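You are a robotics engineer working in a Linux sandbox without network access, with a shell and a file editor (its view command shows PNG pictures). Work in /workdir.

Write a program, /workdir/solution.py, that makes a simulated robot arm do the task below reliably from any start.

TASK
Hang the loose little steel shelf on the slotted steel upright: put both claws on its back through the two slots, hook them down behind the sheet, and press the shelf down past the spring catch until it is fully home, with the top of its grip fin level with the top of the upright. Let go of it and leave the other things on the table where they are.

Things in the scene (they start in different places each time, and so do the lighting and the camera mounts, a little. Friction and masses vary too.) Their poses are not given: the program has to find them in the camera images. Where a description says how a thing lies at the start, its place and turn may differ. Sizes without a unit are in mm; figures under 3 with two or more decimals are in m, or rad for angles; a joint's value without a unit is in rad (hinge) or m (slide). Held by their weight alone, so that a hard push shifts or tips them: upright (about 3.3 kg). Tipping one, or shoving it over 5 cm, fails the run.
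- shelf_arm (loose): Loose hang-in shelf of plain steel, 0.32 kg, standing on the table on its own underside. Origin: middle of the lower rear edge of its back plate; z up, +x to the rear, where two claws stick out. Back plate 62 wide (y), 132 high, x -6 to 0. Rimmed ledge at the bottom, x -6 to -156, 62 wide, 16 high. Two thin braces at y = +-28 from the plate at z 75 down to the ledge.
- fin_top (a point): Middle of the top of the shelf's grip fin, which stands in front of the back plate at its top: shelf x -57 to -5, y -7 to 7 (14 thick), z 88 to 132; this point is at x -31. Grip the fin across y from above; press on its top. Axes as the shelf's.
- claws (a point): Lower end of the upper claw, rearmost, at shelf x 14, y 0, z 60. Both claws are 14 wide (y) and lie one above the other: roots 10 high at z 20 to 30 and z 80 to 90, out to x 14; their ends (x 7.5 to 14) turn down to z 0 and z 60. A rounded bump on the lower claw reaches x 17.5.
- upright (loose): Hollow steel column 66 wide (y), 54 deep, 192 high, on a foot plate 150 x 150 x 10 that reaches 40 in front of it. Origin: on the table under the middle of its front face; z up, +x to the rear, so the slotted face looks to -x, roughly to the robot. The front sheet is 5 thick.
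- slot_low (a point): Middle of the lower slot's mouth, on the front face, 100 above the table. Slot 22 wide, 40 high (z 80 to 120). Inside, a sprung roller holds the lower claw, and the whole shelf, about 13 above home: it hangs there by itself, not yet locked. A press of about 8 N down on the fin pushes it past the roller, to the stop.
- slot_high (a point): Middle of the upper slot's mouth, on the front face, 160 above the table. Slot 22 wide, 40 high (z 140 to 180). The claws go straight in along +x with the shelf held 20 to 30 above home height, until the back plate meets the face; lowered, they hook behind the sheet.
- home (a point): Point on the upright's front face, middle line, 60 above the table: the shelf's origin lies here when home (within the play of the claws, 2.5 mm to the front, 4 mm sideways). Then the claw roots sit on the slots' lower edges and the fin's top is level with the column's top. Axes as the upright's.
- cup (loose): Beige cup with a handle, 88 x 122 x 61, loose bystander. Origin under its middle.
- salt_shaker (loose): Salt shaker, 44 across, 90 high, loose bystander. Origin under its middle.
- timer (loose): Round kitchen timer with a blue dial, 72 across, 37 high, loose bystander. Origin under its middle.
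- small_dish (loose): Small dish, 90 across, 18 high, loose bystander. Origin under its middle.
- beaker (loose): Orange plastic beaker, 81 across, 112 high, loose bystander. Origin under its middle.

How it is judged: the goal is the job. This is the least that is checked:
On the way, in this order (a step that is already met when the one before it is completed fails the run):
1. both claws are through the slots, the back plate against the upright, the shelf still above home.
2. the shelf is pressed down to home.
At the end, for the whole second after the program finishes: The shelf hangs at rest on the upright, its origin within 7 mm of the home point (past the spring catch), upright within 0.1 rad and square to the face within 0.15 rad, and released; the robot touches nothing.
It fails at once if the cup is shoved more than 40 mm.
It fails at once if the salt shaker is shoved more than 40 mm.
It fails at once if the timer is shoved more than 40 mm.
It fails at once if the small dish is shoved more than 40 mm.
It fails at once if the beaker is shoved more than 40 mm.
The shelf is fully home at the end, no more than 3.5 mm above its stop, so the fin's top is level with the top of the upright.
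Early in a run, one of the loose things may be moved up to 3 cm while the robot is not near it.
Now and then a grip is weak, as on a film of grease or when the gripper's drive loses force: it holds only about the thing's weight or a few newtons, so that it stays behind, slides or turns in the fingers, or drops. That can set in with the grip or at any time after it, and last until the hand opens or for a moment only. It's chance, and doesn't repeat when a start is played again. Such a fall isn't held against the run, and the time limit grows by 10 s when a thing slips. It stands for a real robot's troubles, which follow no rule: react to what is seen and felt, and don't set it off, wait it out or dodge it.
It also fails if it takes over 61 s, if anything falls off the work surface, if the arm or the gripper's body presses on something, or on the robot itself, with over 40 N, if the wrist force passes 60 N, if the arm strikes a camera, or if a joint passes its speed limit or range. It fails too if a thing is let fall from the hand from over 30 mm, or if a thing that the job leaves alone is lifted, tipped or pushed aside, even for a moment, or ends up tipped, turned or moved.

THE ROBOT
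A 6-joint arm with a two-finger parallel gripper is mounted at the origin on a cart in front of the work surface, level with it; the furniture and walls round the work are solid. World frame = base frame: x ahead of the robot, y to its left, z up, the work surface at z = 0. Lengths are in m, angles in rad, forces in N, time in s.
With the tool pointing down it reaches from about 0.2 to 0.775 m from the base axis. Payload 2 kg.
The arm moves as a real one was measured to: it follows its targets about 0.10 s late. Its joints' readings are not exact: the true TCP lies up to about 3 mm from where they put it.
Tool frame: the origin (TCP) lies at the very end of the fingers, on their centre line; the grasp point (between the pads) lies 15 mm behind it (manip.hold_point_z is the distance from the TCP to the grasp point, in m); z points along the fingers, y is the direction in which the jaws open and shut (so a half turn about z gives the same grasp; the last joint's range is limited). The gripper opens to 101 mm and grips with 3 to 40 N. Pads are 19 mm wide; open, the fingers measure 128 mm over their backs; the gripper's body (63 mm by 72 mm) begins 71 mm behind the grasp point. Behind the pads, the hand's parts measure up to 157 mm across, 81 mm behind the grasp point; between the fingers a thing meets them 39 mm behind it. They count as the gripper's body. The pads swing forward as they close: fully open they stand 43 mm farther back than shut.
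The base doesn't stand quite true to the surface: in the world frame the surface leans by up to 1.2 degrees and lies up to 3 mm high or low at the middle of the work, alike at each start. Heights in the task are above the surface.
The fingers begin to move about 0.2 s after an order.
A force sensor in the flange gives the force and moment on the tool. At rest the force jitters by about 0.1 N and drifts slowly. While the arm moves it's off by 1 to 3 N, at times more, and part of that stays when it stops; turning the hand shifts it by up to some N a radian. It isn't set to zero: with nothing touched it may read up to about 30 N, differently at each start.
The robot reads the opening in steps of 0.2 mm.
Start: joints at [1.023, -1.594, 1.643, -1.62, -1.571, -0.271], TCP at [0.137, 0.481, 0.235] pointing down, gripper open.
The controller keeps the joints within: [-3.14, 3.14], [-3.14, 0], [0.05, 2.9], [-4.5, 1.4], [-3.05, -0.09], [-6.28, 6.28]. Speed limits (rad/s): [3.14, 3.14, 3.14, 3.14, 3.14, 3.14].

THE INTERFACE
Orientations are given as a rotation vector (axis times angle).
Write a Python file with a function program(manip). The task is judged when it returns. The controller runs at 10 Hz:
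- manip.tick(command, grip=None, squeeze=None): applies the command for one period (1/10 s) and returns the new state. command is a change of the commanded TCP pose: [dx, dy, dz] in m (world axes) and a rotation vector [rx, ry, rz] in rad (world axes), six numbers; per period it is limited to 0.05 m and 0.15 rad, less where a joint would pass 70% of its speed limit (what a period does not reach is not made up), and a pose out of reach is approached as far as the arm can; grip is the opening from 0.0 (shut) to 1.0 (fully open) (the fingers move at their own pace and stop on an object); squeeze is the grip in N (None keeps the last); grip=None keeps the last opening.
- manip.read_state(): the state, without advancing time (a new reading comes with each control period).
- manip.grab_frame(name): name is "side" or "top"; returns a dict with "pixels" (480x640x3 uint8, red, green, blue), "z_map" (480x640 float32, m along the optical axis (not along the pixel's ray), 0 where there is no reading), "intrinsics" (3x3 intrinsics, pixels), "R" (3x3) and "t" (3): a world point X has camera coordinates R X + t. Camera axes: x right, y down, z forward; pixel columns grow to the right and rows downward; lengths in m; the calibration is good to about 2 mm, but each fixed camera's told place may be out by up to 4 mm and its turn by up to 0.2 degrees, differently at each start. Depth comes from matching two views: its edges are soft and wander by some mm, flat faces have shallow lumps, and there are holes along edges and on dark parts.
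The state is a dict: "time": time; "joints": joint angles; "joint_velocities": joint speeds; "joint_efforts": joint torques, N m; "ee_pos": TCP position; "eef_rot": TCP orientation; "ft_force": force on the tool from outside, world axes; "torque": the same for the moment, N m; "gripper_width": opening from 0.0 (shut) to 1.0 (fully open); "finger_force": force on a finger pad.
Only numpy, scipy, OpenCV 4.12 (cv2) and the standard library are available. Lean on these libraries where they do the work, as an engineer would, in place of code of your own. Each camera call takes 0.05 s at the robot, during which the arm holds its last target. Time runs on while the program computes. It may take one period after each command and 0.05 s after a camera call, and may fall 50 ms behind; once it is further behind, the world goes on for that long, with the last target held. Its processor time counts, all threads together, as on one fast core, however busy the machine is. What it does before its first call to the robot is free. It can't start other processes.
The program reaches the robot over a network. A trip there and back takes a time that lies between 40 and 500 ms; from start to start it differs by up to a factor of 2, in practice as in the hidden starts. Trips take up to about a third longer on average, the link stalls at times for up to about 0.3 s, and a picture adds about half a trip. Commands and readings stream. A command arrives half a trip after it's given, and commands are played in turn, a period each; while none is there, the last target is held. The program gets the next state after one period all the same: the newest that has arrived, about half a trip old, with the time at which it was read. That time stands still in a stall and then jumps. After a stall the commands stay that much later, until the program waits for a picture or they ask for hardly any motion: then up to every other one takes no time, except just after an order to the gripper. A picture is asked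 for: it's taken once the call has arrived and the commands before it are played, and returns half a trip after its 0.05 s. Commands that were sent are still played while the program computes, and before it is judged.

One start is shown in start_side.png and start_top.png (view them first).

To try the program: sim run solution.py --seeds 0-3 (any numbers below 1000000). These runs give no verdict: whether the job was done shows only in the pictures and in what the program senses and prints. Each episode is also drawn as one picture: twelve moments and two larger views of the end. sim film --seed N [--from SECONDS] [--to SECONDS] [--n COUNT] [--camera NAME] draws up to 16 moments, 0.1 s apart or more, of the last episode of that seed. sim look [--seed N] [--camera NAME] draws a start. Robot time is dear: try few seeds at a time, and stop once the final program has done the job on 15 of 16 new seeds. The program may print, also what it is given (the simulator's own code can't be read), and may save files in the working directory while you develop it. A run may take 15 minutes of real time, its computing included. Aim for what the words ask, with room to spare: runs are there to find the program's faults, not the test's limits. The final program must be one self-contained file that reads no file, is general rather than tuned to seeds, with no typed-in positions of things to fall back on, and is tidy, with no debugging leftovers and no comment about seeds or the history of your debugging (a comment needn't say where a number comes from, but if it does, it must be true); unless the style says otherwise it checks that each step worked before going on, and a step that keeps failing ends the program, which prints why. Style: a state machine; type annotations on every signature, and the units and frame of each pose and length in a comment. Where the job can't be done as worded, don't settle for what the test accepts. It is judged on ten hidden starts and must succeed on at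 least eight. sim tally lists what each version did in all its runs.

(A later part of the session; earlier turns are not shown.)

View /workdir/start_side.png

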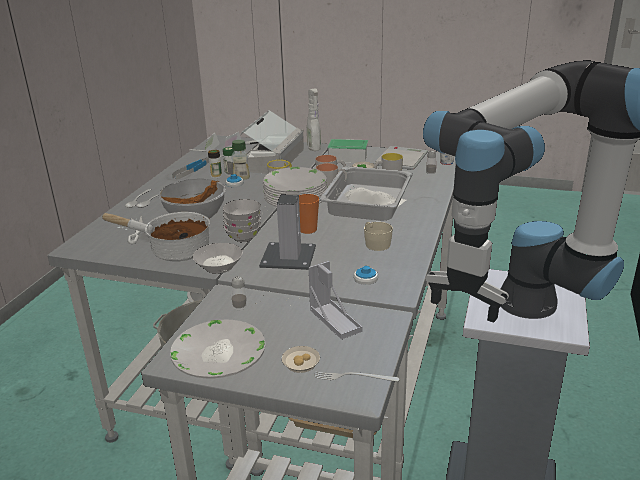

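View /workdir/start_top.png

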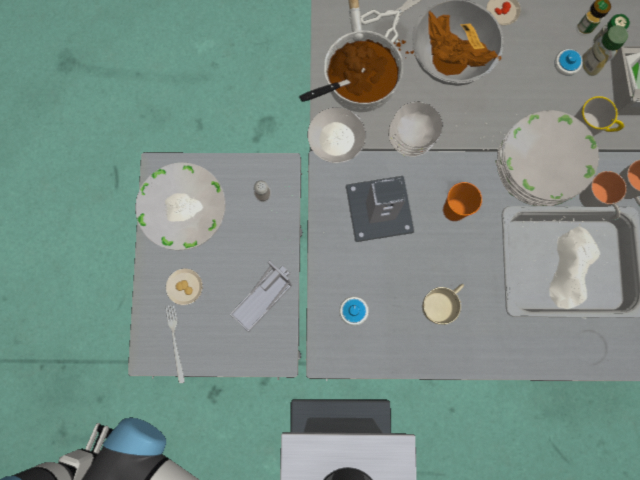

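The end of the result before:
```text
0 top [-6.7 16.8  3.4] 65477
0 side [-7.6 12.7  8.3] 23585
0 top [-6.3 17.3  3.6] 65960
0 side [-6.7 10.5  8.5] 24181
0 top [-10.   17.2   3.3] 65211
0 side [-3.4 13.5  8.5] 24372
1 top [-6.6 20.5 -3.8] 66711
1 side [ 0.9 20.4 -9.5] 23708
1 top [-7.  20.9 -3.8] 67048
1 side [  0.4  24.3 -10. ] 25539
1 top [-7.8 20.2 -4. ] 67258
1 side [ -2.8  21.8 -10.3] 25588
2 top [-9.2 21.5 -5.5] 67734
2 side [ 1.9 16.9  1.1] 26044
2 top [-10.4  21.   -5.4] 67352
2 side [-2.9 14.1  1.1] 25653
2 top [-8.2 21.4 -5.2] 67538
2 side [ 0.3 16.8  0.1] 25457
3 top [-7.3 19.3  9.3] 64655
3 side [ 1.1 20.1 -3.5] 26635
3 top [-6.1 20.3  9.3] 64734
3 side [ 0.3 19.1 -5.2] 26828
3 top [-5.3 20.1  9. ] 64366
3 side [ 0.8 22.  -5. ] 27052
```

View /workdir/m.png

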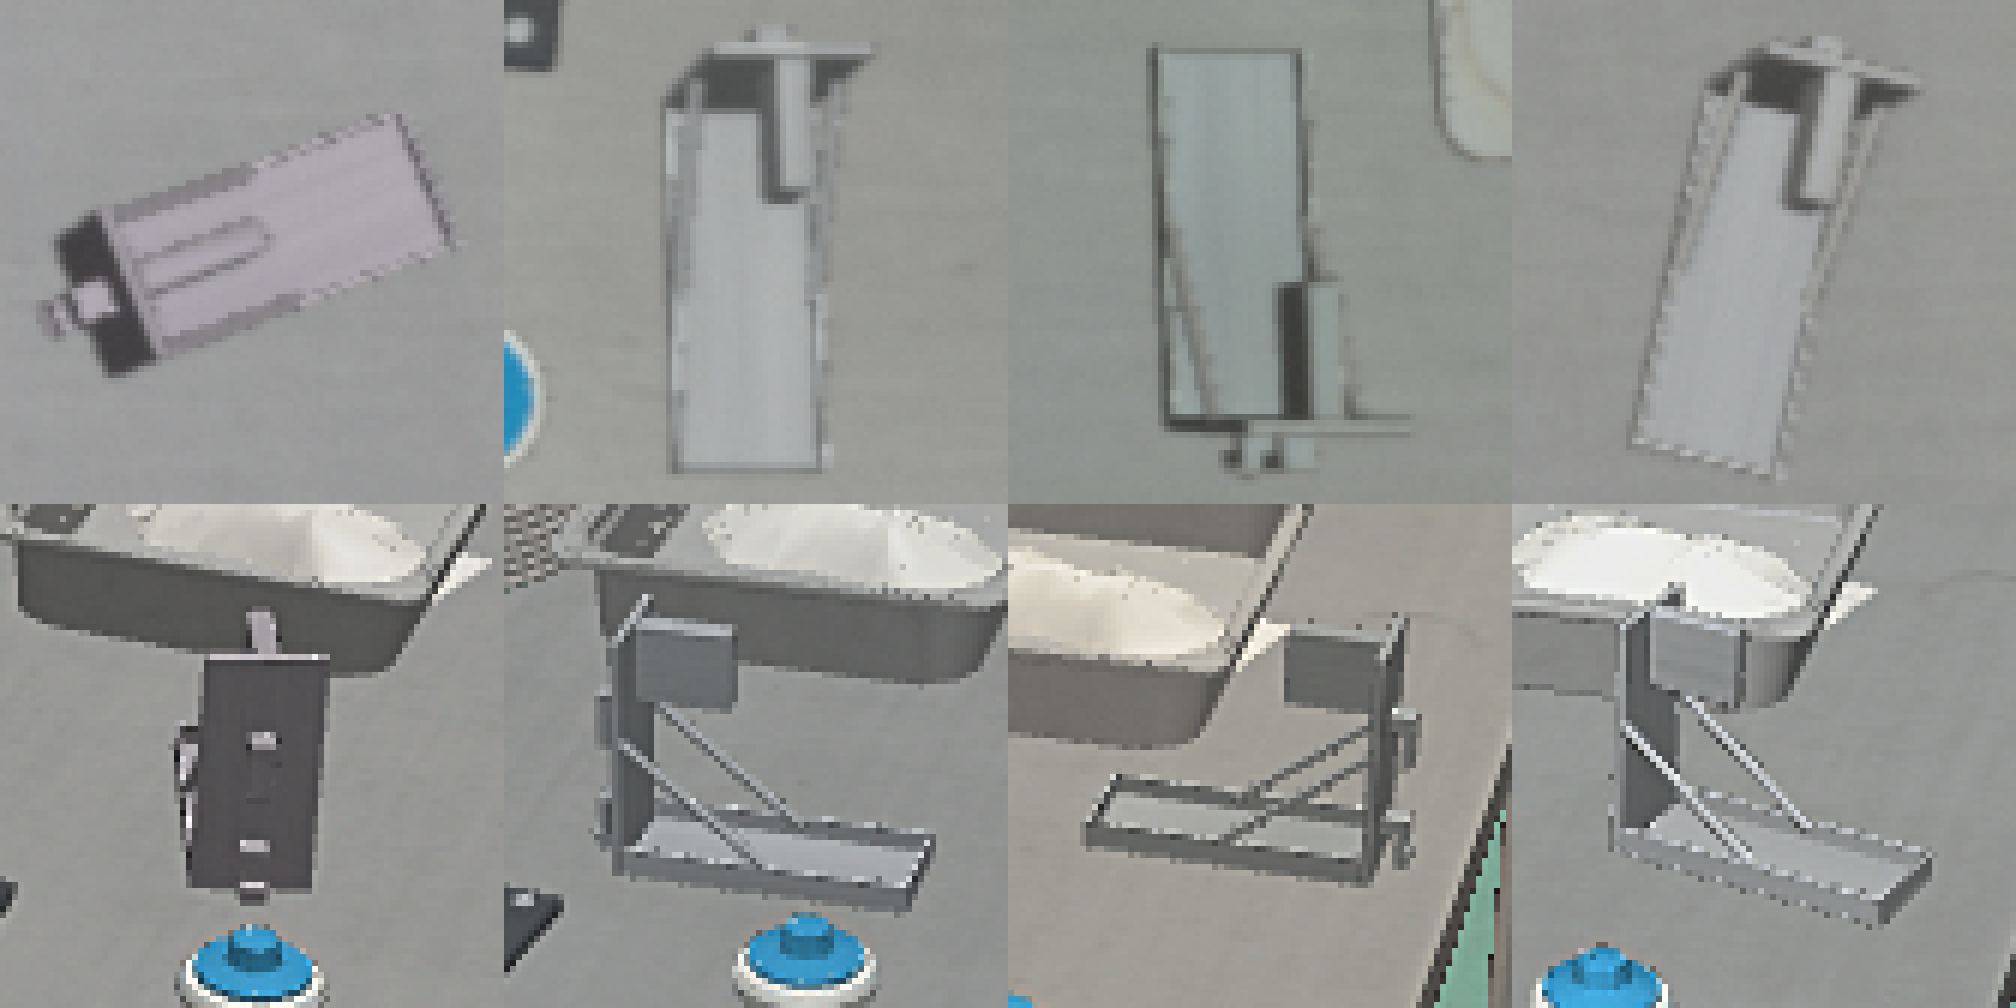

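```bash
cd /workdir; cat > part_vision.py <<'E'
from __future__ import annotations

import itertools
from collections.abc import Callable, Sequence
from dataclasses import dataclass, field
from enum import Enum, auto
from typing import Any

import cv2
import numpy as np
from scipy.spatial import cKDTree
from scipy.spatial.transform import Rotation

Array = np.ndarray
Pose = np.ndarray  # 4 x 4 rigid transform, translation in m

cv2.setNumThreads(1)
MM = 1e-3  # m


# ---------------------------------------------------------------- poses

def make_pose(position: Sequence[float] = (0, 0, 0), rotvec: Sequence[float] = (0, 0, 0)) -> Pose:
    """Pose from a position (m) and a rotation vector (rad), both in the parent frame."""
    pose = np.eye(4)
    pose[:3, :3] = cv2.Rodrigues(np.array(rotvec, float))[0]
    pose[:3, 3] = position
    return pose


def inverse(pose: Pose) -> Pose:
    return np.linalg.inv(pose)


def transform(pose: Pose, points: Array) -> Array:
    """Points (m) of the pose's own frame, expressed in its parent frame."""
    return np.asarray(points) @ pose[:3, :3].T + pose[:3, 3]


def rotvec_of(pose: Pose) -> Array:
    """Rotation vector (rad, parent frame) of a pose."""
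    return Rotation.from_matrix(pose[:3, :3]).as_rotvec()


def yaw_of(pose: Pose) -> float:
    """Heading (rad) of the pose's x axis about the parent's z axis."""
    return float(np.arctan2(pose[1, 0], pose[0, 0]))


def moved(pose: Pose, shift: Sequence[float]) -> Pose:
    """The pose shifted by a vector (m) of the parent frame."""
    return make_pose(shift) @ pose


def nudged(pose: Pose, step: Array, pivot: Array) -> Pose:
    """The pose after a step (3 m, 3 rad, own axes) that turns about a pivot (m, own frame)."""
    return pose @ make_pose(pivot + step[:3], step[3:]) @ make_pose(-pivot)


# ---------------------------------------------------------------- models of the two things

@dataclass
class Part:
    """A convex piece of a model. Lengths in m, model frame."""
    low: Array                       # bounding box, which decides the drawing order
    high: Array
    corners: Array
    shades: tuple[int, int, int]     # shade class of the faces across x, y and z
    is_box: bool = True              # otherwise drawn as one hull in its first shade


def box(x: Sequence[float], y: Sequence[float], z: Sequence[float],
        shades: tuple[int, int, int] = (1, 2, 3)) -> Part:
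    """Box from its ranges in mm, model frame."""
    corners = np.array(list(itertools.product(sorted(x), sorted(y), sorted(z)))) * MM
    return Part(corners[0], corners[-1], corners, shades)


def hull(points: Sequence[Sequence[float]], shade: int) -> Part:
    """Convex hull of points in mm, model frame."""
    corners = np.array(points) * MM
    return Part(corners.min(0), corners.max(0), corners, (shade,) * 3, is_box=False)


@dataclass
class Model:
    parts: list[Part]
    pivot: Array  # m, model frame: the point that fits turn about
    corners: Array = field(init=False)
    shade_count: int = field(init=False)

    def __post_init__(self) -> None:
        self.corners = np.vstack([part.corners for part in self.parts])
        self.shade_count = max(max(part.shades) for part in self.parts)

    def far_to_near(self, eye: Array) -> list[Part]:
        """The parts in drawing order for an eye point (m, model frame)."""
        low = np.array([part.low for part in self.parts])
        high = np.array([part.high for part in self.parts])
        below = high[:, None] <= low[None] + 1e-6
        behind = ((below & (eye > high)[:, None]) | (below.transpose(1, 0, 2) & (eye < low)[:, None])).any(2)
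        behind &= ~behind.T
        left, order = np.ones(len(low), bool), []
        while left.any():
            index = int(np.argmin(np.where(left, behind[left].sum(0), len(low))))
            left[index] = False
            order.append(self.parts[index])
        return order


def shelf_model(rim: float=2.5, floor: float=4, bx: float=-90, bt: float=2.5, bw:float=2) -> Model:
    """The shelf, mm in its own frame; rim, floor and brace sizes are estimated from pictures."""
    parts = [box((-6, 0), (-31, 31), (0, 132)), box((-57, -6), (-7, 7), (88, 132)),
             box((-156+rim, -6), (-31+rim, 31-rim), (0, floor)), box((-156, -156+rim), (-31+rim, 31-rim), (0, 16))]
    for side in (-1, 1):
        parts.append(box((-156, -6), ((31-rim) * side, 31 * side), (0, 16)))
        parts.append(hull([(x, (28 + dy) * side, z) for dy in (-bw, bw)
                           for x, z in ((-6, 75-bt), (-6, 75+bt), (bx-bt*1.3, 16), (bx+bt*1.3, 16))], 4))
    for z in (0, 60):
        parts += [box((0, 7.5), (-7, 7), (z + 20, z + 30)), box((7.5, 14), (-7, 7), (z, z + 30))]
    return Model(parts, np.array([-31, 0, 110]) * MM)


def upright_model(b: float=60, r: float=6, h: float=3) -> Model:
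    """The upright, mm in its own frame; the bolt heads are estimated from pictures."""
    parts = [box((-40, 110), (-75, 75), (0, 10), (4, 4, 3)), box((0, 54), (-33, 33), (10, 192), (1, 2, 5))]
    for z in (80, 140):
        parts.append(hull([(0, y, z + dz) for y in (-11, 11) for dz in (6, 40)], 6))
        parts.append(hull([(0, y, z + dz) for y in (-11, 11) for dz in (0, 6)], 8))
    ring = np.linspace(0, 2 * np.pi, 8, endpoint=False)
    for x, y in itertools.product((35-b, 35+b), (-b, b)):
        parts.append(hull([(x + r * np.cos(a), y + r * np.sin(a), z) for a in ring for z in (10, 10+h)], 7))
    return Model(parts, np.array([27, 0, 0]) * MM)


SHELF = shelf_model()
UPRIGHT = upright_model()
BOX_FACES = [([0, 1, 3, 2], [4, 5, 7, 6]), ([0, 1, 5, 4], [2, 3, 7, 6]), ([0, 2, 6, 4], [1, 3, 7, 5])]


# ---------------------------------------------------------------- pictures

OPTICAL_BLUR = {"top": 0.7, "side": 0.35}  # px
SUPERSAMPLE = 4
Window = tuple[int, int, int, int]  # px: left, top, right, bottom


@dataclass
class View:
    """One colour and depth picture."""
    name: str
    pixels: Array
    depth: Array       # m along the optical axis, 0 where unknown
    intrinsics: Array  # px
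    from_world: Pose   # world frame to camera frame

    @property
    def eye(self) -> Array:
        """Camera centre, m, world frame."""
        return inverse(self.from_world)[:3, 3]

    def project(self, points: Array) -> Array:
        """Pixel coordinates of points (m, world frame)."""
        image = transform(self.from_world, points) @ self.intrinsics.T
        return image[..., :2] / image[..., 2:]

    def cloud(self, window: Window = (0, 0, 640, 480)) -> Array:
        """Point (m, world frame) seen by each pixel of a window; NaN where there is no depth."""
        left, top, right, bottom = window
        rows, cols = np.mgrid[top:bottom, left:right]
        depth = self.depth[top:bottom, left:right]
        rays = np.dstack([cols, rows, np.ones_like(rows)]) @ np.linalg.inv(self.intrinsics).T
        return transform(inverse(self.from_world), rays * np.where(depth > 0, depth, np.nan)[..., None])

    def window(self, model: Model, pose: Pose, margin: int) -> Window:
        """The pixels round a model at a pose (world frame), with a margin in px."""
        outline = self.project(transform(pose, model.corners))
        left, top = np.clip(outline.min(0) - margin, 0, (630, 470)).astype(int)
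        right, bottom = np.clip(outline.max(0) + margin + 1, (left + 8, top + 8), (640, 480)).astype(int)
        return int(left), int(top), int(right), int(bottom)

    def render(self, model: Model, pose: Pose, window: Window) -> Array:
        """Share of each pixel of a window that each shade class of a model (pose: world frame) covers."""
        left, top, right, bottom = window
        size = (right - left, bottom - top)
        labels = np.zeros((size[1] * SUPERSAMPLE, size[0] * SUPERSAMPLE), np.uint8)
        eye = transform(inverse(pose), self.eye)
        for part in model.far_to_near(eye):
            outline = self.project(transform(pose, part.corners)) - (left, top)
            outline = np.rint(((outline + 0.5) * SUPERSAMPLE - 0.5) * 16).astype(np.int32)
            if not part.is_box:
                cv2.fillConvexPoly(labels, cv2.convexHull(outline), part.shades[0], shift=4)
                continue
            for axis, (low_face, high_face) in enumerate(BOX_FACES):
                if not part.low[axis] <= eye[axis] <= part.high[axis]:
                    face = low_face if eye[axis] < part.low[axis] else high_face
                    cv2.fillConvexPoly(labels, outline[face], part.shades[axis], shift=4)
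        cover = np.dstack([cv2.resize((labels == shade).view(np.uint8) * np.uint8(255), size,
                                      interpolation=cv2.INTER_AREA)
                           for shade in range(1, model.shade_count + 1)])
        return blur(cover.astype(np.float32) / 255, OPTICAL_BLUR[self.name])


def blur(image: Array, sigma: float) -> Array:
    """Gaussian blur, sigma in px."""
    return cv2.GaussianBlur(image, (0, 0), sigma)


def grow(mask: Array, radius: int) -> Array:
    """A mask widened by a radius in px."""
    kernel = cv2.getStructuringElement(cv2.MORPH_ELLIPSE, (2 * radius + 1, 2 * radius + 1))
    return cv2.dilate(mask.astype(np.uint8), kernel) > 0


# ---------------------------------------------------------------- fitting a model to pictures

Placed = tuple[Model, Pose]  # a model and its pose in the world frame


class Patch:
    """The piece of a picture round a model, without the pixels that the arm or another thing hides."""

    def __init__(self, view: View, model: Model, pose: Pose, margin: int, hidden_by: Sequence[Placed] = ()) -> None:
        self.view, self.model = view, model
        self.window = left, top, right, bottom = view.window(model, pose, margin)
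        self.image = view.pixels[top:bottom, left:right].astype(np.float32)
        heights = view.cloud(self.window)[..., 2]  # m, world z
        overhead = heights > transform(pose, model.corners)[:, 2].max() + 0.03
        hidden = grow(overhead | (grow(overhead, 6) & np.isnan(heights)), 2)
        for other, other_pose in hidden_by:
            hidden |= view.render(other, other_pose, self.window).sum(2) > 0.05
        self.clear = (~hidden).astype(np.float32)

    def detail(self, image: Array) -> Array:
        """An image of the window less its local mean, zero where hidden."""
        clear = self.clear[..., None]
        return (image - blur(image * clear, 2.0) / (blur(self.clear, 2.0)[..., None] + 1e-3)) * clear

    def best_shift(self, pose: Pose, reach: int) -> tuple[float, Pose]:
        """Slide the model's picture up to reach px, square to the line of sight.

        Returns the share of the local contrast that it explains at the best place, and the pose there.
        """
        cover = self.view.render(self.model, pose, self.window)
        inner = np.s_[reach:-reach, reach:-reach]
        shapes = ((cover - blur(cover, 2.0)) * self.clear[..., None])[inner]
        detail = self.detail(self.image).mean(2)
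        detail = np.tanh(detail / 12).astype(np.float32)
        flat = shapes.reshape(-1, shapes.shape[2])
        match = np.dstack([cv2.matchTemplate(detail, np.ascontiguousarray(shapes[..., k]), cv2.TM_CCORR)
                           for k in range(shapes.shape[2])])
        explained = (match @ np.linalg.inv(flat.T @ flat + np.eye(flat.shape[1])) * match).sum(2)
        near = grow(cover.sum(2) > 0.3, 2)[inner].astype(np.float32)
        total = cv2.matchTemplate(detail ** 2, near, cv2.TM_CCORR)
        row, col = np.unravel_index(np.argmax(explained / np.sqrt(total + 1)), explained.shape)
        distance = transform(self.view.from_world @ pose, self.model.pivot)[2]  # m
        shift = np.array([col - reach, row - reach, 0]) * distance / self.view.intrinsics[0, 0]  # m, camera frame
        return float(explained[row, col] / (total[row, col] + 1)), moved(pose, self.view.from_world[:3, :3].T @ shift)

    def linearise(self, pose: Pose, axes: Array) -> tuple[Array, Array, float]:
        """Normal equations for a step along some of the six pose axes, and the share of contrast explained."""
        cover = self.view.render(self.model, pose, self.window)
        body = cover.sum(2)
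        outside = (~grow(body > 0.25, 1)) * self.clear
        backdrop = blur(self.image * outside[..., None], 1.5) / (blur(outside, 1.5)[..., None] + 1e-6)
        used = grow(body > 0.25, 1) & (self.clear > 0)
        if used.sum() < 60:
            return np.zeros((len(axes), len(axes))), np.zeros(len(axes)), 0.0
        shapes, behind = cover[used], backdrop[used]
        wanted = self.image[used] - (1 - body[used, None]) * behind
        weight = np.ones((len(shapes), 1), np.float32)
        for _ in range(3):
            colours = np.linalg.solve((shapes * weight).T @ shapes + 1e-3 * np.eye(shapes.shape[1]),
                                      (shapes * weight).T @ wanted)
            error = wanted - shapes @ colours
            weight = 1 / (1 + (error ** 2).mean(1, keepdims=True) / 12 ** 2)
        slopes = []
        for axis in axes:
            step = np.eye(6)[axis] * (0.0008 if axis < 3 else 0.008)  # m or rad
            change = (self.view.render(self.model, nudged(pose, step, self.model.pivot), self.window)[used]
                      - self.view.render(self.model, nudged(pose, -step, self.model.pivot), self.window)[used])
            slope = (change @ colours - change.sum(1, keepdims=True) * behind) / (2 * step[axis])
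            slopes.append((slope * np.sqrt(weight)).ravel())
        jacobian = np.array(slopes) / 25  # grey levels of noise, generous as neighbouring errors are alike
        self.dbg=(used,error,weight)
        return jacobian @ jacobian.T, jacobian @ (error * np.sqrt(weight)).ravel() / 25, float(np.mean(np.log1p((error**2).mean(1)/144)))


def refine(patches: Sequence[Patch], pose: Pose, spread: Sequence[float], rounds: int = 6) -> tuple[Pose, Array, Array]:
    """Gauss-Newton fit of a pose (world frame) to the patches.

    spread is how far the pose may be out along each of its own axes (3 m, 3 rad); 0 locks an axis.
    """
    axes = np.flatnonzero(spread)
    prior = np.diag(np.array(spread)[axes] ** -2.0)
    total = np.zeros(6)
    for _ in range(rounds):
        terms = [patch.linearise(nudged(pose, total, patch.model.pivot), axes) for patch in patches]
        normal = prior + sum(term[0] for term in terms)
        step = np.linalg.solve(normal, sum(term[1] for term in terms) - prior @ total[axes])
        total[axes] += step
        if np.all(np.abs(step) < np.where(axes < 3, 0.0001, 0.001)):
            break
    return nudged(pose, total, patches[0].model.pivot), np.array([t[2] for t in terms]), np.sqrt(np.diag(np.linalg.inv(normal)))


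# ---------------------------------------------------------------- finding things on the table

WORK_MIDDLE = np.array([0.5, 0.0, 0.0])  # m, world frame: middle of the arm's reach


def fit_table(top: View) -> tuple[Pose, float]:
    """The table frame (z = 0 on the surface) in the world frame, and the factor that corrects the depth."""
    points = top.cloud()[::3, ::3].reshape(-1, 3)
    points = points[(np.abs(points[:, 2]) < 0.03) & (points[:, 0] > 0.2) & (np.hypot(*points[:, :2].T) < 0.85)]
    design = np.c_[points[:, :2] - WORK_MIDDLE[:2], np.ones(len(points))]
    on_table = np.ones(len(points), bool)
    for tolerance in (0.02, 0.012, 0.008, 0.008):  # m
        plane = np.linalg.lstsq(design[on_table], points[on_table, 2], rcond=None)[0]
        on_table = np.abs(design @ plane - points[:, 2]) < tolerance
    # The surface lies within 3 mm of z = 0, so most of a measured offset is the depth's own error.
    height = float(np.clip(0.2 * plane[2], -0.003, 0.003))  # m
    table = make_pose(WORK_MIDDLE + (0, 0, height), (plane[1], -plane[0], 0)) @ make_pose(-WORK_MIDDLE)
    return table, float((top.eye[2] - height) / (top.eye[2] - plane[2]))


def blobs(top: View, table: Pose, low: float, high: float) -> list[Array]:
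    """Points (m, table frame) of each thing in reach whose top lies between two heights (m)."""
    points = transform(inverse(table), top.cloud())
    count, labels, stats, _ = cv2.connectedComponentsWithStats(grow(points[..., 2] > low, 1).astype(np.uint8))
    found = []
    for label in np.flatnonzero((stats[:, cv2.CC_STAT_AREA] > 40) & (stats[:, cv2.CC_STAT_AREA] < 3000)):
        blob = points[(labels == label) & (points[..., 2] > low)]
        if len(blob) > 20 and np.percentile(blob[:, 2], 90) < high and np.hypot(*blob[:, :2].mean(0)) < 0.85:
            found.append(blob)
    return found


def onto_table(view: View, table: Pose, model: Model, pose: Pose, height: float = 0.0) -> Pose:
    """The pose (world frame) slid along the line of sight until its origin is at a height (m) above the table."""
    ray = transform(pose, model.pivot) - view.eye
    excess = transform(inverse(table), pose[:3, 3])[2] - height
    return moved(pose, -ray * excess / (ray @ table[:3, 2]))


ON_TABLE = (0.01, 0.01, 0, 0, 0, 0.1)  # spread of a standing thing: m, m, m, rad, rad, rad


def find_standing(top: View, table: Pose, model: Model, crown: Array, low: float, high: float, yaws: Array) -> tuple[float,Pose] | None:
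    """Find a model that stands on the table; returns its pose in the world frame.

    crown holds points (m, model frame, x and y) of its top face, which lies between the heights low and high (m).
    """
    guesses = []
    for blob in blobs(top, table, low, high):
        outline = blob[:: max(1, len(blob) // 150), :2]
        tree = cKDTree(outline)
        for yaw in yaws:
            guess = make_pose((*outline.mean(0), 0), (0, 0, yaw)) @ make_pose((*-crown.mean(0), 0))
            placed = crown @ guess[:2, :2].T + guess[:2, 3]
            misfit = tree.query(placed)[0].mean() + cKDTree(placed).query(outline)[0].mean()  # m
            guesses.append((misfit, table @ guess))
    guesses.sort(key=lambda guess: guess[0])
    if not guesses: return None
    score, pose = max((Patch(top, model, guess, 12).best_shift(guess, 7) for _, guess in guesses[:16]), key=lambda r: r[0])
    pose = onto_table(top, table, model, pose)
    pose,q,sd = refine([Patch(top, model, pose, 8)], pose, ON_TABLE, 8)
    return score,pose,q,sd


def grid(x: Sequence[float], y: Sequence[float]) -> Array:
    """Points (m) about 4 mm apart that cover a rectangle given in mm."""
    spans = [np.linspace(low, high, int((high - low) / 4) + 2) for low, high in (x, y)]
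    return np.array(list(itertools.product(*spans))) * MM


def find_shelf(top,table):
    crown = np.vstack([grid((-6, 0), (-31, 31)), grid((-57, -8), (-7, 7))])
    return find_standing(top, table, SHELF, crown, 0.095, 0.155, np.radians(np.arange(0, 360, 4)))


def find_upright(top,table):
    return find_standing(top, table, UPRIGHT, grid((0, 54), (-33, 33)), 0.165, 0.215, np.radians(np.arange(-44, 45, 6)))
E
cat > t1.py <<'E'
from part_vision import *
import pickle,glob,time
def mk(n,d):
    T=np.eye(4);T[:3,:3]=d['R'];T[:3,3]=d['t'];return View(n,d['pixels'],d['z_map'],d['intrinsics'],T)
def show(v,m,p,hid=()):
    pa=Patch(v,m,p,8,hid);pa.linearise(p,np.array([0]));u,e,w=pa.dbg
    syn=pa.image.copy();syn[u]-=e;syn[pa.clear==0]*=(1,.3,.3)
    im=np.clip(np.vstack([pa.image,syn]),0,255).astype(np.uint8)[...,::-1]
    im=cv2.resize(im,None,fx=4,fy=4,interpolation=cv2.INTER_NEAREST);o=np.zeros((900,440,3),np.uint8);im=im[:900,:440];o[:im.shape[0],:im.shape[1]]=im;return o
def f6(T): return np.r_[T[:3,3]*1000,np.degrees(rotvec_of(T))].round(2)
np.set_printoptions(suppress=True,linewidth=170,precision=3)
if __name__=='__main__':
  rows=[];keep=[]
  for f in sorted(glob.glob('data/cap*'))[:4]:
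    s,fr=pickle.load(open(f,'rb'));top=mk(*fr[0]);side=mk(*fr[1])
    t=time.process_time()
    table,k=fit_table(top);top.depth=top.depth*k
    a=find_shelf(top,table);t1=time.process_time();b=find_upright(top,table);print('t',t1-t,time.process_time()-t1)
    for r in (a,b):print(r[0],f6(inverse(table)@r[1]),r[2],r[3]*1000)
    out=[]
    for m,p in ((SHELF,a[1]),(UPRIGHT,b[1])):
        sc,q=Patch(side,m,p,12).best_shift(p,7);q=onto_table(side,table,m,q);q,c,sd=refine([Patch(side,m,q,8)],q,ON_TABLE,10)
        print('  side',sc,f6(inverse(table)@q)-f6(inverse(table)@p),c,sd*1000)
        out+=[show(top,m,p),show(side,m,q)];keep+=[(top,m is SHELF,p),(side,m is SHELF,q)]
    rows.append(np.hstack(out))
  pickle.dump(keep,open('keep.pkl','wb'))
  cv2.imwrite('m.png',np.vstack([rows[1],rows[2]]))
E
OMP_NUM_THREADS=1 python3 t1.py
```

View /workdir/m.png

```text
t 0.17189898000000003 0.17612938999999994
0.47147031032751163 [ 454.75 -141.48   -0.     -0.      0.    109.87] [0.305] [0.081 0.107 2.052]
0.6025782912711547 [596.68 -12.57   0.    -0.    -0.     2.47] [0.232] [0.062 0.074 1.144]
  side 0.3532067913126045 [-0.19 -4.64  0.    0.    0.   -0.48] [0.45] [0.227 0.084 1.608]
  side 0.3947704257306975 [ 3.27 -5.37 -0.    0.    0.   -0.01] [0.37] [0.084 0.155 1.766]
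t 0.14011300999999998 0.1593683199999999
0.5234272126261919 [ 581.81 -161.06   -0.      0.     -0.      0.36] [0.267] [0.11  0.091 1.651]
0.4755665754896549 [635.93 -14.48  -0.     0.     0.    -5.92] [0.239] [0.074 0.079 1.244]
  side 0.5126140200369088 [-9.39 18.68  0.    0.    0.    0.49] [0.587] [0.132 0.179 2.601]
  side 0.3693968596198255 [-7.31 16.15  0.   -0.   -0.    0.29] [0.482] [0.122 0.186 2.22 ]
t 0.12975601999999986 0.14876946000000002
0.5368630344677474 [ 321.66 -292.84   -0.     -0.     -0.    179.34] [0.276] [0.107 0.067 1.119]
0.6835976597238668 [654.35 -38.24   0.     0.    -0.     3.23] [0.179] [0.082 0.086 1.425]
  side 0.4813667211996847 [  1.35 -11.05   0.     0.     0.     0.05] [0.551] [0.089 0.17  2.246]
  side 0.4068152705500482 [-1.11  4.52 -0.    0.    0.    0.55] [0.383] [0.103 0.204 2.163]
t 0.1426489099999999 0.1624430400000001
0.5229284715579374 [ 494.57 -242.29    0.     -0.     -0.    -15.25] [0.237] [0.102 0.101 1.911]
0.5007469828105049 [627.15 -62.64   0.    -0.    -0.   -11.8 ] [0.275] [0.076 0.084 1.278]
  side 0.33643272852840894 [ 0.1  25.64  0.    0.    0.    0.56] [0.715] [0.162 0.229 2.713]
  side 0.42992361699580617 [ 0.86 19.65  0.    0.    0.    0.57] [0.575] [0.124 0.17  2.088]
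```

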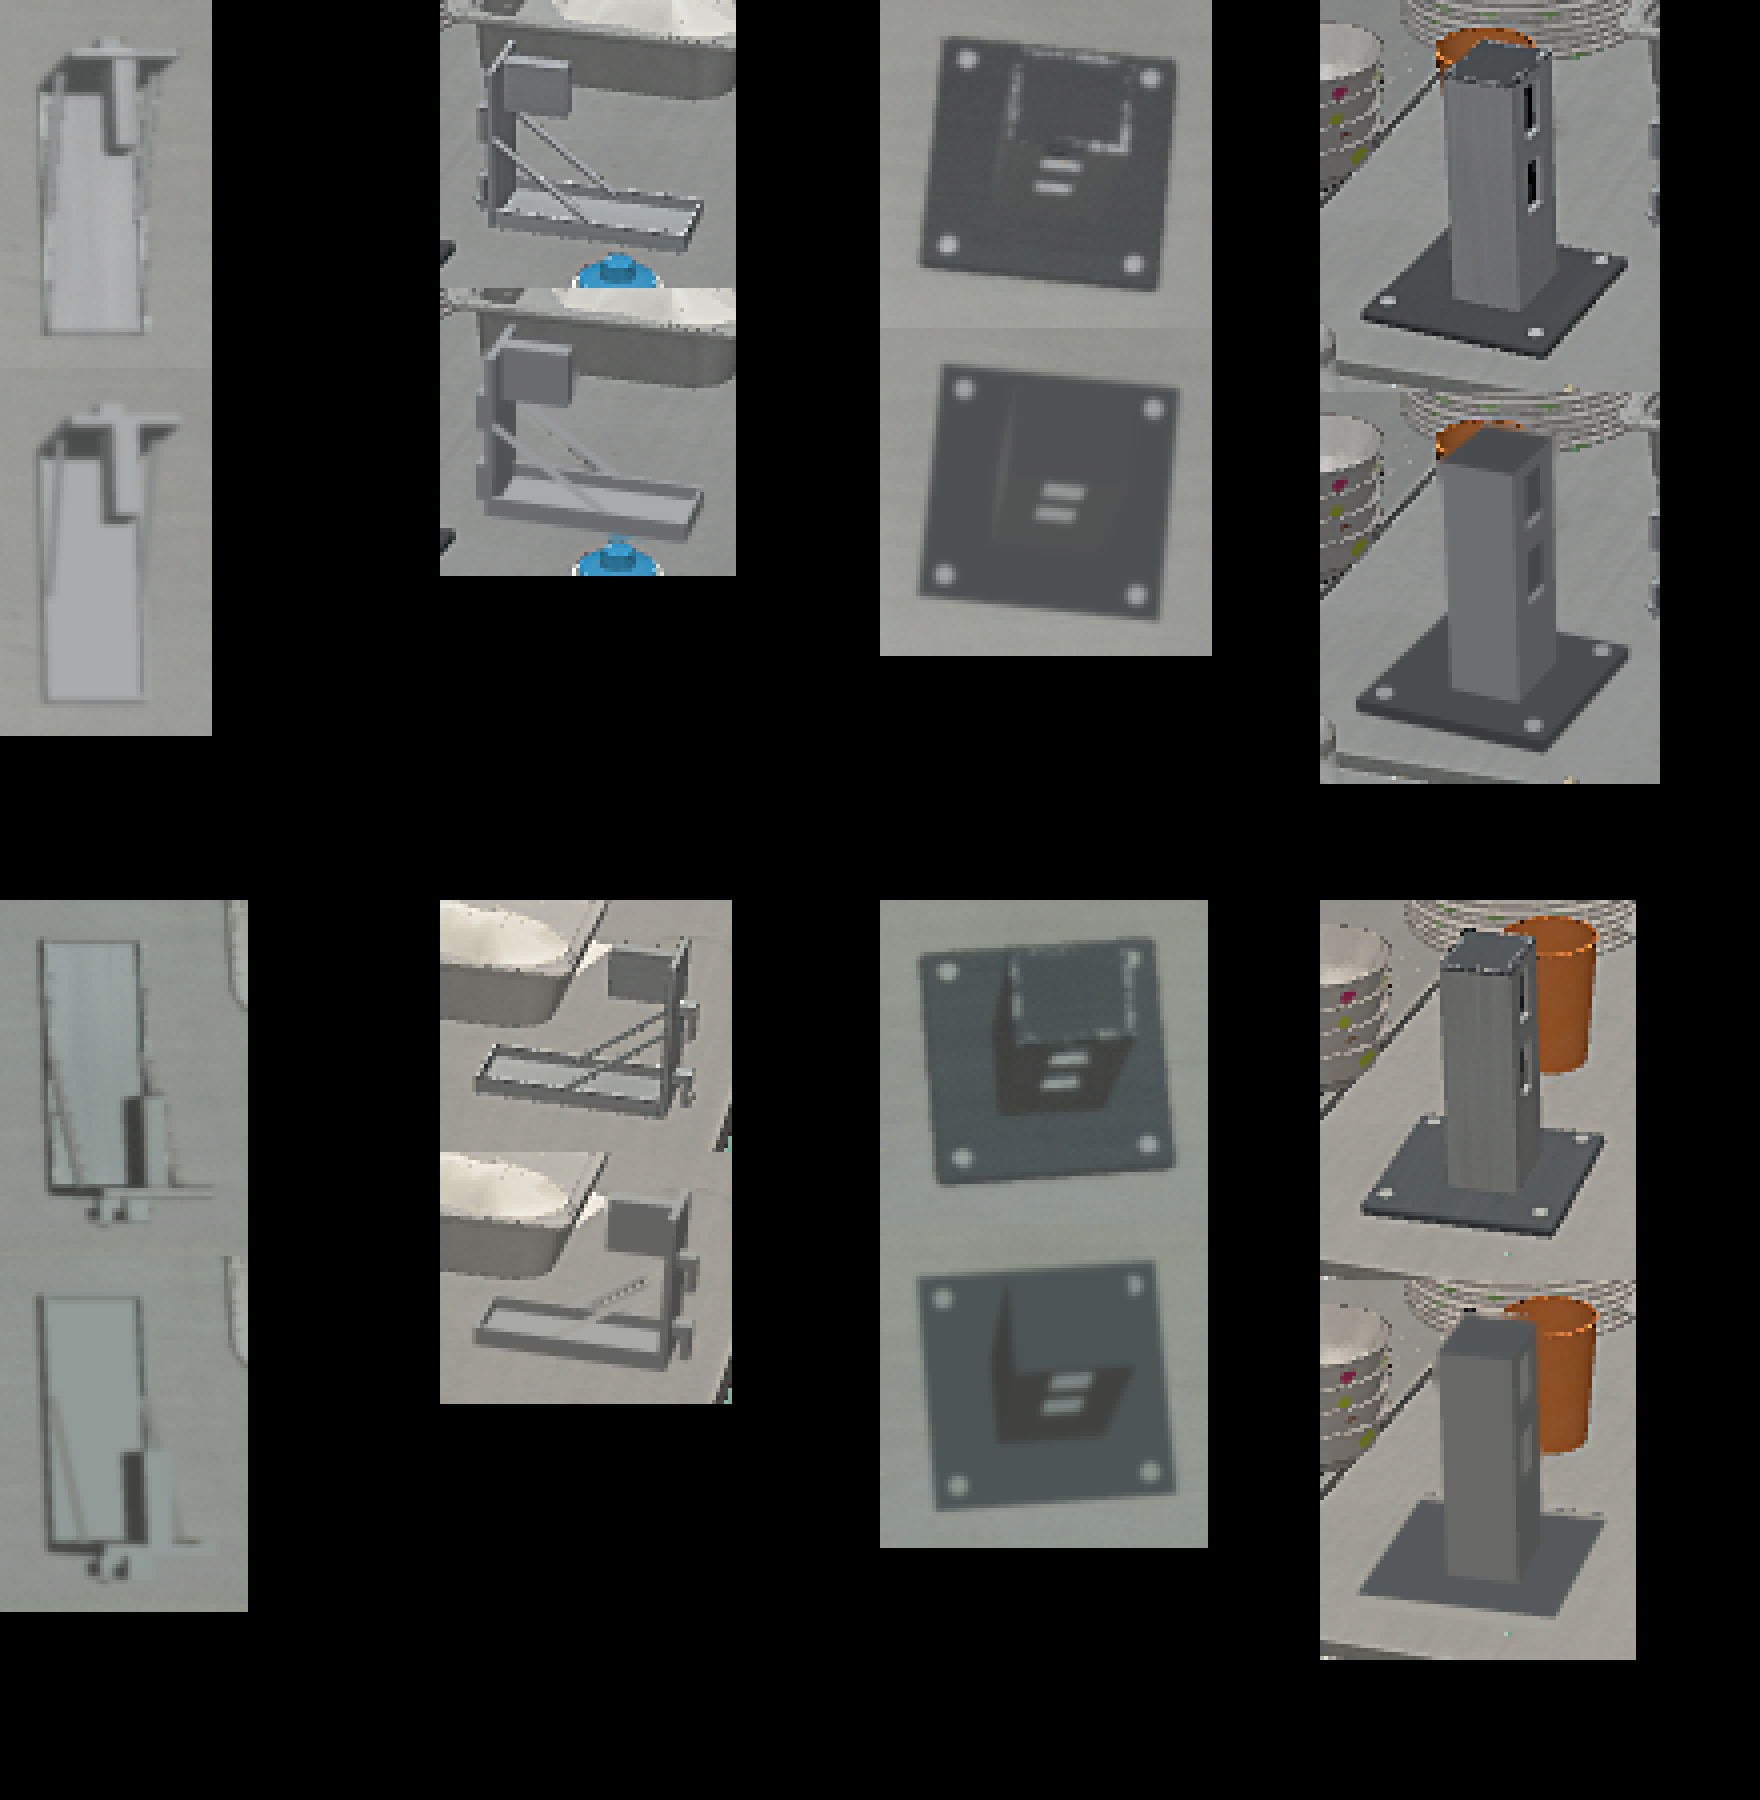

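```bash
cd /workdir; python3 - <<'E'
s=open('part_vision.py').read()
a=s.index('def upright_model');b=s.index('    ring = np')
s=s[:a]+'''def upright_model(b: float=58.5, r: float=6, h: float=3) -> Model:
    """The upright, mm in its own frame; the bolt heads are estimated from pictures."""
    parts = [box((-40, 110), (-75, 75), (0, 10), (3, 3, 3)), box((5, 54), (-33, 33), (10, 192), (4, 2, 3)),
             box((0, 5), (11, 33), (10, 192)), box((0, 5), (-33, -11), (10, 192)), box((0, 5), (-11, 11), (180, 192)),
             box((0, 5), (-11, 11), (10, 80), (1, 2, 5)), box((0, 5), (-11, 11), (120, 140), (1, 2, 5))]
'''+s[b:]
s=s.replace("for z in (10, 10+h)], 7)","for z in (10, 10+h)], 5)")
s=s.replace('''OPTICAL_BLUR = {"top": 0.7, "side": 0.35}  # px''','''OPTICS = {"top": [0.7, 0.0,1.2], "side": [0.5, 0.6,1.2]}  # each camera's blur (px) and sharpening''')
s=s.replace('''        return blur(cover.astype(np.float32) / 255, OPTICAL_BLUR[self.name])''','''        softness, sharpening, rad = OPTICS[self.name]
        cover = blur(cover.astype(np.float32) / 255, softness)
        return cover + sharpening * (cover - blur(cover, rad))''')
open('part_vision.py','w').write(s)
E
export OMP_NUM_THREADS=1; python3 t1.py
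cat > tune.py <<'E'
from t1 import *
import part_vision as pv
keep=pickle.load(open('keep.pkl','rb'))
P=dict(rim=2.5,floor=4,bx=-90,bt=2.5,bw=2,b=58.5,r=6,h=3,t0=.7,t1=0.,s0=.5,s1=.6,s2=1.2)
D=dict(rim=.5,floor=1,bx=3,bt=.7,bw=.5,b=.7,r=.6,h=1,t0=.08,t1=.2,s0=.08,s1=.25,s2=.3)
def cost(P,upd=False):
    S=shelf_model(*[P[k] for k in('rim','floor','bx','bt','bw')]);U=upright_model(P['b'],P['r'],P['h'])
    OPTICS['top']=[P['t0'],P['t1'],1.2];OPTICS['side']=[P['s0'],P['s1'],P['s2']]
    c=0
    for i,(v,sh,p) in enumerate(keep):
        q,cc,_=refine([Patch(v,S if sh else U,p,8)],p,ON_TABLE,3);c+=cc[0]
        if upd:keep[i]=(v,sh,q)
    return c
for it in range(4):
    cost(P,True);c=cost(P)
    for k in P:
        for sg in (1,-1):
            Q=dict(P);Q[k]+=sg*D[k]
            if k not in('bx','t1') and Q[k]<=0: continue
            cq=cost(Q)
            if cq<c:P,c=Q,cq;break
    print(c,P)
E
python3 tune.py
```

```text
t 0.17240842 0.14889982000000002
0.47147031032751163 [ 454.75 -141.48   -0.     -0.      0.    109.87] [0.305] [0.081 0.107 2.052]
0.5859018099635311 [597.75 -12.65   0.    -0.     0.     2.5 ] [0.248] [0.081 0.07  1.255]
  side 0.3546450369076885 [-0.21 -4.54  0.    0.    0.   -0.53] [0.416] [0.223 0.078 1.595]
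  side 0.3793657530971002 [ 2.17 -5.44  0.    0.    0.   -0.01] [0.37] [0.075 0.138 1.507]
t 0.15007366 0.15600503
0.5234272126261919 [ 581.81 -161.06   -0.      0.     -0.      0.36] [0.267] [0.11  0.091 1.651]
0.4661361014223357 [637.69 -14.66   0.     0.    -0.    -5.93] [0.245] [0.081 0.075 1.33 ]
  side 0.5161875315215665 [-9.34 18.6   0.    0.    0.    0.5 ] [0.593] [0.131 0.164 2.402]
  side 0.4199024809280162 [-9.03 16.35  0.    0.    0.    0.15] [0.439] [0.097 0.172 1.95 ]
t 0.13471356 0.12696584999999994
0.5368630344677474 [ 321.66 -292.84   -0.     -0.     -0.    179.34] [0.276] [0.107 0.067 1.119]
0.6399483677513897 [655.74 -38.51   0.     0.     0.     3.26] [0.183] [0.093 0.085 1.538]
  side 0.4846596439778519 [  1.28 -10.87   0.     0.     0.    -0.07] [0.542] [0.085 0.164 2.273]
  side 0.3037490903819749 [ 2.37 -9.08 -0.    0.    0.    0.25] [0.38] [0.084 0.169 1.529]
t 0.14936513000000007 0.15112915999999998
0.5229284715579374 [ 494.57 -242.29    0.     -0.     -0.    -15.25] [0.237] [0.102 0.101 1.911]
0.45902282267798306 [628.7  -62.92   0.    -0.    -0.   -11.81] [0.288] [0.08  0.076 1.376]
  side 0.33584151225577563 [ 0.17 25.61  0.    0.    0.    0.54] [0.713] [0.158 0.222 2.674]
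  side 0.5080001565745239 [-0.69 19.9   0.    0.    0.    0.3 ] [0.477] [0.097 0.137 1.787]
5.683415753161933 {'rim': 2.5, 'floor': 4, 'bx': -87, 'bt': 1.8, 'bw': 2, 'b': 59.2, 'r': 5.4, 'h': 2, 't0': 0.62, 't1': 0.0, 's0': 0.42, 's1': 0.6, 's2': 1.2}
5.61908687549142 {'rim': 2.5, 'floor': 4, 'bx': -84, 'bt': 1.1, 'bw': 2.5, 'b': 59.2, 'r': 5.4, 'h': 2, 't0': 0.62, 't1': 0.0, 's0': 0.42, 's1': 0.6, 's2': 1.2}
5.5770533932490105 {'rim': 3.0, 'floor': 5, 'bx': -81, 'bt': 0.40000000000000013, 'bw': 3.0, 'b': 59.2, 'r': 5.4, 'h': 2, 't0': 0.62, 't1': 0.0, 's0': 0.42, 's1': 0.6, 's2': 1.2}
5.556915543551448 {'rim': 3.5, 'floor': 5, 'bx': -78, 'bt': 0.40000000000000013, 'bw': 3.0, 'b': 59.2, 'r': 5.4, 'h': 1, 't0': 0.62, 't1': 0.0, 's0': 0.42, 's1': 0.6, 's2': 1.2}
```

```bash
cd /workdir; python3 - <<'E'
s=open('part_vision.py').read()
a=s.index('def shelf_model');b=s.index('    for z in (0, 60):')
s=s[:a]+'''def shelf_model() -> Model:
    """The shelf, mm in its own frame; rim, floor and brace sizes are estimated from pictures."""
    parts = [box((-6, 0), (-31, 31), (0, 132)), box((-57, -6), (-7, 7), (88, 132)),
             box((-153, -6), (-28, 28), (0, 5)), box((-156, -153), (-28, 28), (0, 16))]
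    for side in (-1, 1):
        parts.append(box((-156, -6), (28 * side, 31 * side), (0, 16)))
        parts.append(hull([(x, y * side, z) for y in (25.5, 30.5)
                           for x, z in ((-6, 73.5), (-6, 76.5), (-84, 16), (-80, 16))], 4))
'''+s[b:]
s=s.replace("def upright_model(b: float=58.5, r: float=6, h: float=3)","def upright_model()")
s=s.replace("(35-b, 35+b), (-b, b)","(-24, 94), (-59, 59)").replace("x + r * np.cos(a), y + r * np.sin(a), z) for a in ring for z in (10, 10+h)","x + 5.5 * np.cos(a), y + 5.5 * np.sin(a), z) for a in ring for z in (10, 12)")
s=s.replace('{"top": [0.7, 0.0,1.2], "side": [0.5, 0.6,1.2]}','{"top": (0.62, 0.0), "side": (0.42, 0.6)}').replace("softness, sharpening, rad =","softness, sharpening =").replace("blur(cover, rad)","blur(cover, 1.2)")
open('part_vision.py','w').write(s)
E
cat > exp_tail.py <<'E'

import pickle,time
np.set_printoptions(suppress=True,linewidth=200,precision=2)
def program(manip):
    log=[];fr=[]
    st=manip.read_state();G={'T':make_pose(st['ee_pos'],st['eef_rot']),'tag':''}
    def tcp():
        s=manip.read_state();return make_pose(s['ee_pos'],s['eef_rot'])
    def step(T,**k):
        d=np.r_[T[:3,3]-G['T'][:3,3],rotvec_of(T@inverse(G['T']))];G['T']=T
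        s=manip.tick(d,**k);log.append((G['tag'],T,s));return s
    def move(T,v=.3,w=1.,**k):
        A=G['T'];d=T[:3,3]-A[:3,3];r=rotvec_of(T@inverse(A));n=int(max(np.linalg.norm(d)/v,np.linalg.norm(r)/w,.3)*15)
        for i in range(1,n+1):
            s=i/n;s=s*s*(3-2*s);P=make_pose((0,0,0),r*s)@A;P[:3,3]=A[:3,3]+d*s;step(P,**k)
    def wait(n,**k):
        for _ in range(n):step(G['T'],**k)
    def look(tag):
        o=[]
        for n in('top','side'):
            d=manip.grab_frame(n);T=np.eye(4);T[:3,:3]=d['R'];T[:3,3]=d['t'];o.append(View(n,d['pixels'],d['z_map'],d['intrinsics'],T));fr.append((tag,n,d,manip.read_state()))
        return o
    top,side=look('start')
    table,k=fit_table(top);top.depth=top.depth*k
    S=find_shelf(top,table)[1];U=find_upright(top,table)[1]
    opts=[make_pose((-.031,0,.097),r) for r in((np.pi,0,0),(0,np.pi,0))]
    g=min(opts,key=lambda g:np.linalg.norm(rotvec_of(S@g@inverse(G['T']))))
    G['tag']='hover';move(moved(S@g,(0,0,.13)),grip=.55);wait(4);look('hover')
    G['tag']='down';move(S@g,.15);wait(3)
    G['tag']='close';wait(14,grip=0.,squeeze=40.);look('grip')
    G['tag']='lift';move(moved(S@g,(0,0,.1)),.15);wait(4);look('lift')
    P=U@make_pose((-.07,0,.1))@g
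    G['tag']='carry';move(P,.2);wait(4);look('far')
    G['tag']='tilt';P=U@make_pose((-.04,0,.085))@g
    move(U@make_pose((-.04,0,.085))@make_pose(g[:3,3],(0,.35,0))@make_pose(-g[:3,3])@g);wait(4);look('tilt')
    G['tag']='untilt';move(P);wait(4);look('near')
    def push(d,v,lim,dist):
        f0=manip.read_state()['ft_force'];d=U[:3,:3]@np.array(d,float)
        for i in range(int(dist/v*10)):
            s=step(moved(G['T'],d*v/10))
            if -(s['ft_force']-f0)@d>lim:break
        wait(5)
        return i*v/10
    G['tag']='in';move(U@make_pose((-.024,0,.085))@g);wait(4);x=push((1,0,0),.008,4,.035);print('in',x);look('in')
    if x>.017:
        G['tag']='back';move(moved(G['T'],U[:3,0]*-.002));wait(4)
        G['tag']='lower';print('low',push((0,0,-1),.008,20,.035));look('low')
        G['tag']='open';wait(10,grip=.4);move(moved(G['T'],(0,0,.06)),.1);wait(10,grip=0.);look('off')
        G['tag']='press';print(push((0,0,-1),.008,15,.04));move(moved(G['T'],(0,0,.06)),.1);wait(3);look('end')
    pickle.dump((log,fr,U,S,g),open(f'/workdir/data/exp_{int(U[0,3]*1000)}.pkl','wb'))
E
cat part_vision.py exp_tail.py > exp.py; sim run exp.py --seeds 0-1; ls data pics
```

```text
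seed 0: ran (19.01 s, 0.37 s of it while the program computed)
  peaks (forces smoothed over 0.04 s; joint_speed as a share of its limit): {'wrist_N': 7.14, 'joint_speed': 0.42}
  printed:
    in 0.016800000000000002
seed 1: stopped at 6.35 s: the force at the wrist passed 60 N (6.35 s, 0.33 s of it while the program computed)
  peaks (forces smoothed over 0.04 s; joint_speed as a share of its limit): {'wrist_N': 62.65, 'joint_speed': 0.39}
seed 0 drawn, picture: /workdir/pics/film_6_0.png
seed 1 drawn, picture: /workdir/pics/film_6_1.png
2 run
data:
cap_0_98678.pkl
cap_1_98704.pkl
cap_2_98891.pkl
cap_3_99789.pkl
exp_637.pkl

pics:
film_6_0.png
film_6_1.png
look_1.png
look_2.png
look_3.png
look_4.png
look_5.png
look_6.png
```

View /workdir/pics/film_6_1.png

View /workdir/pics/film_6_0.png

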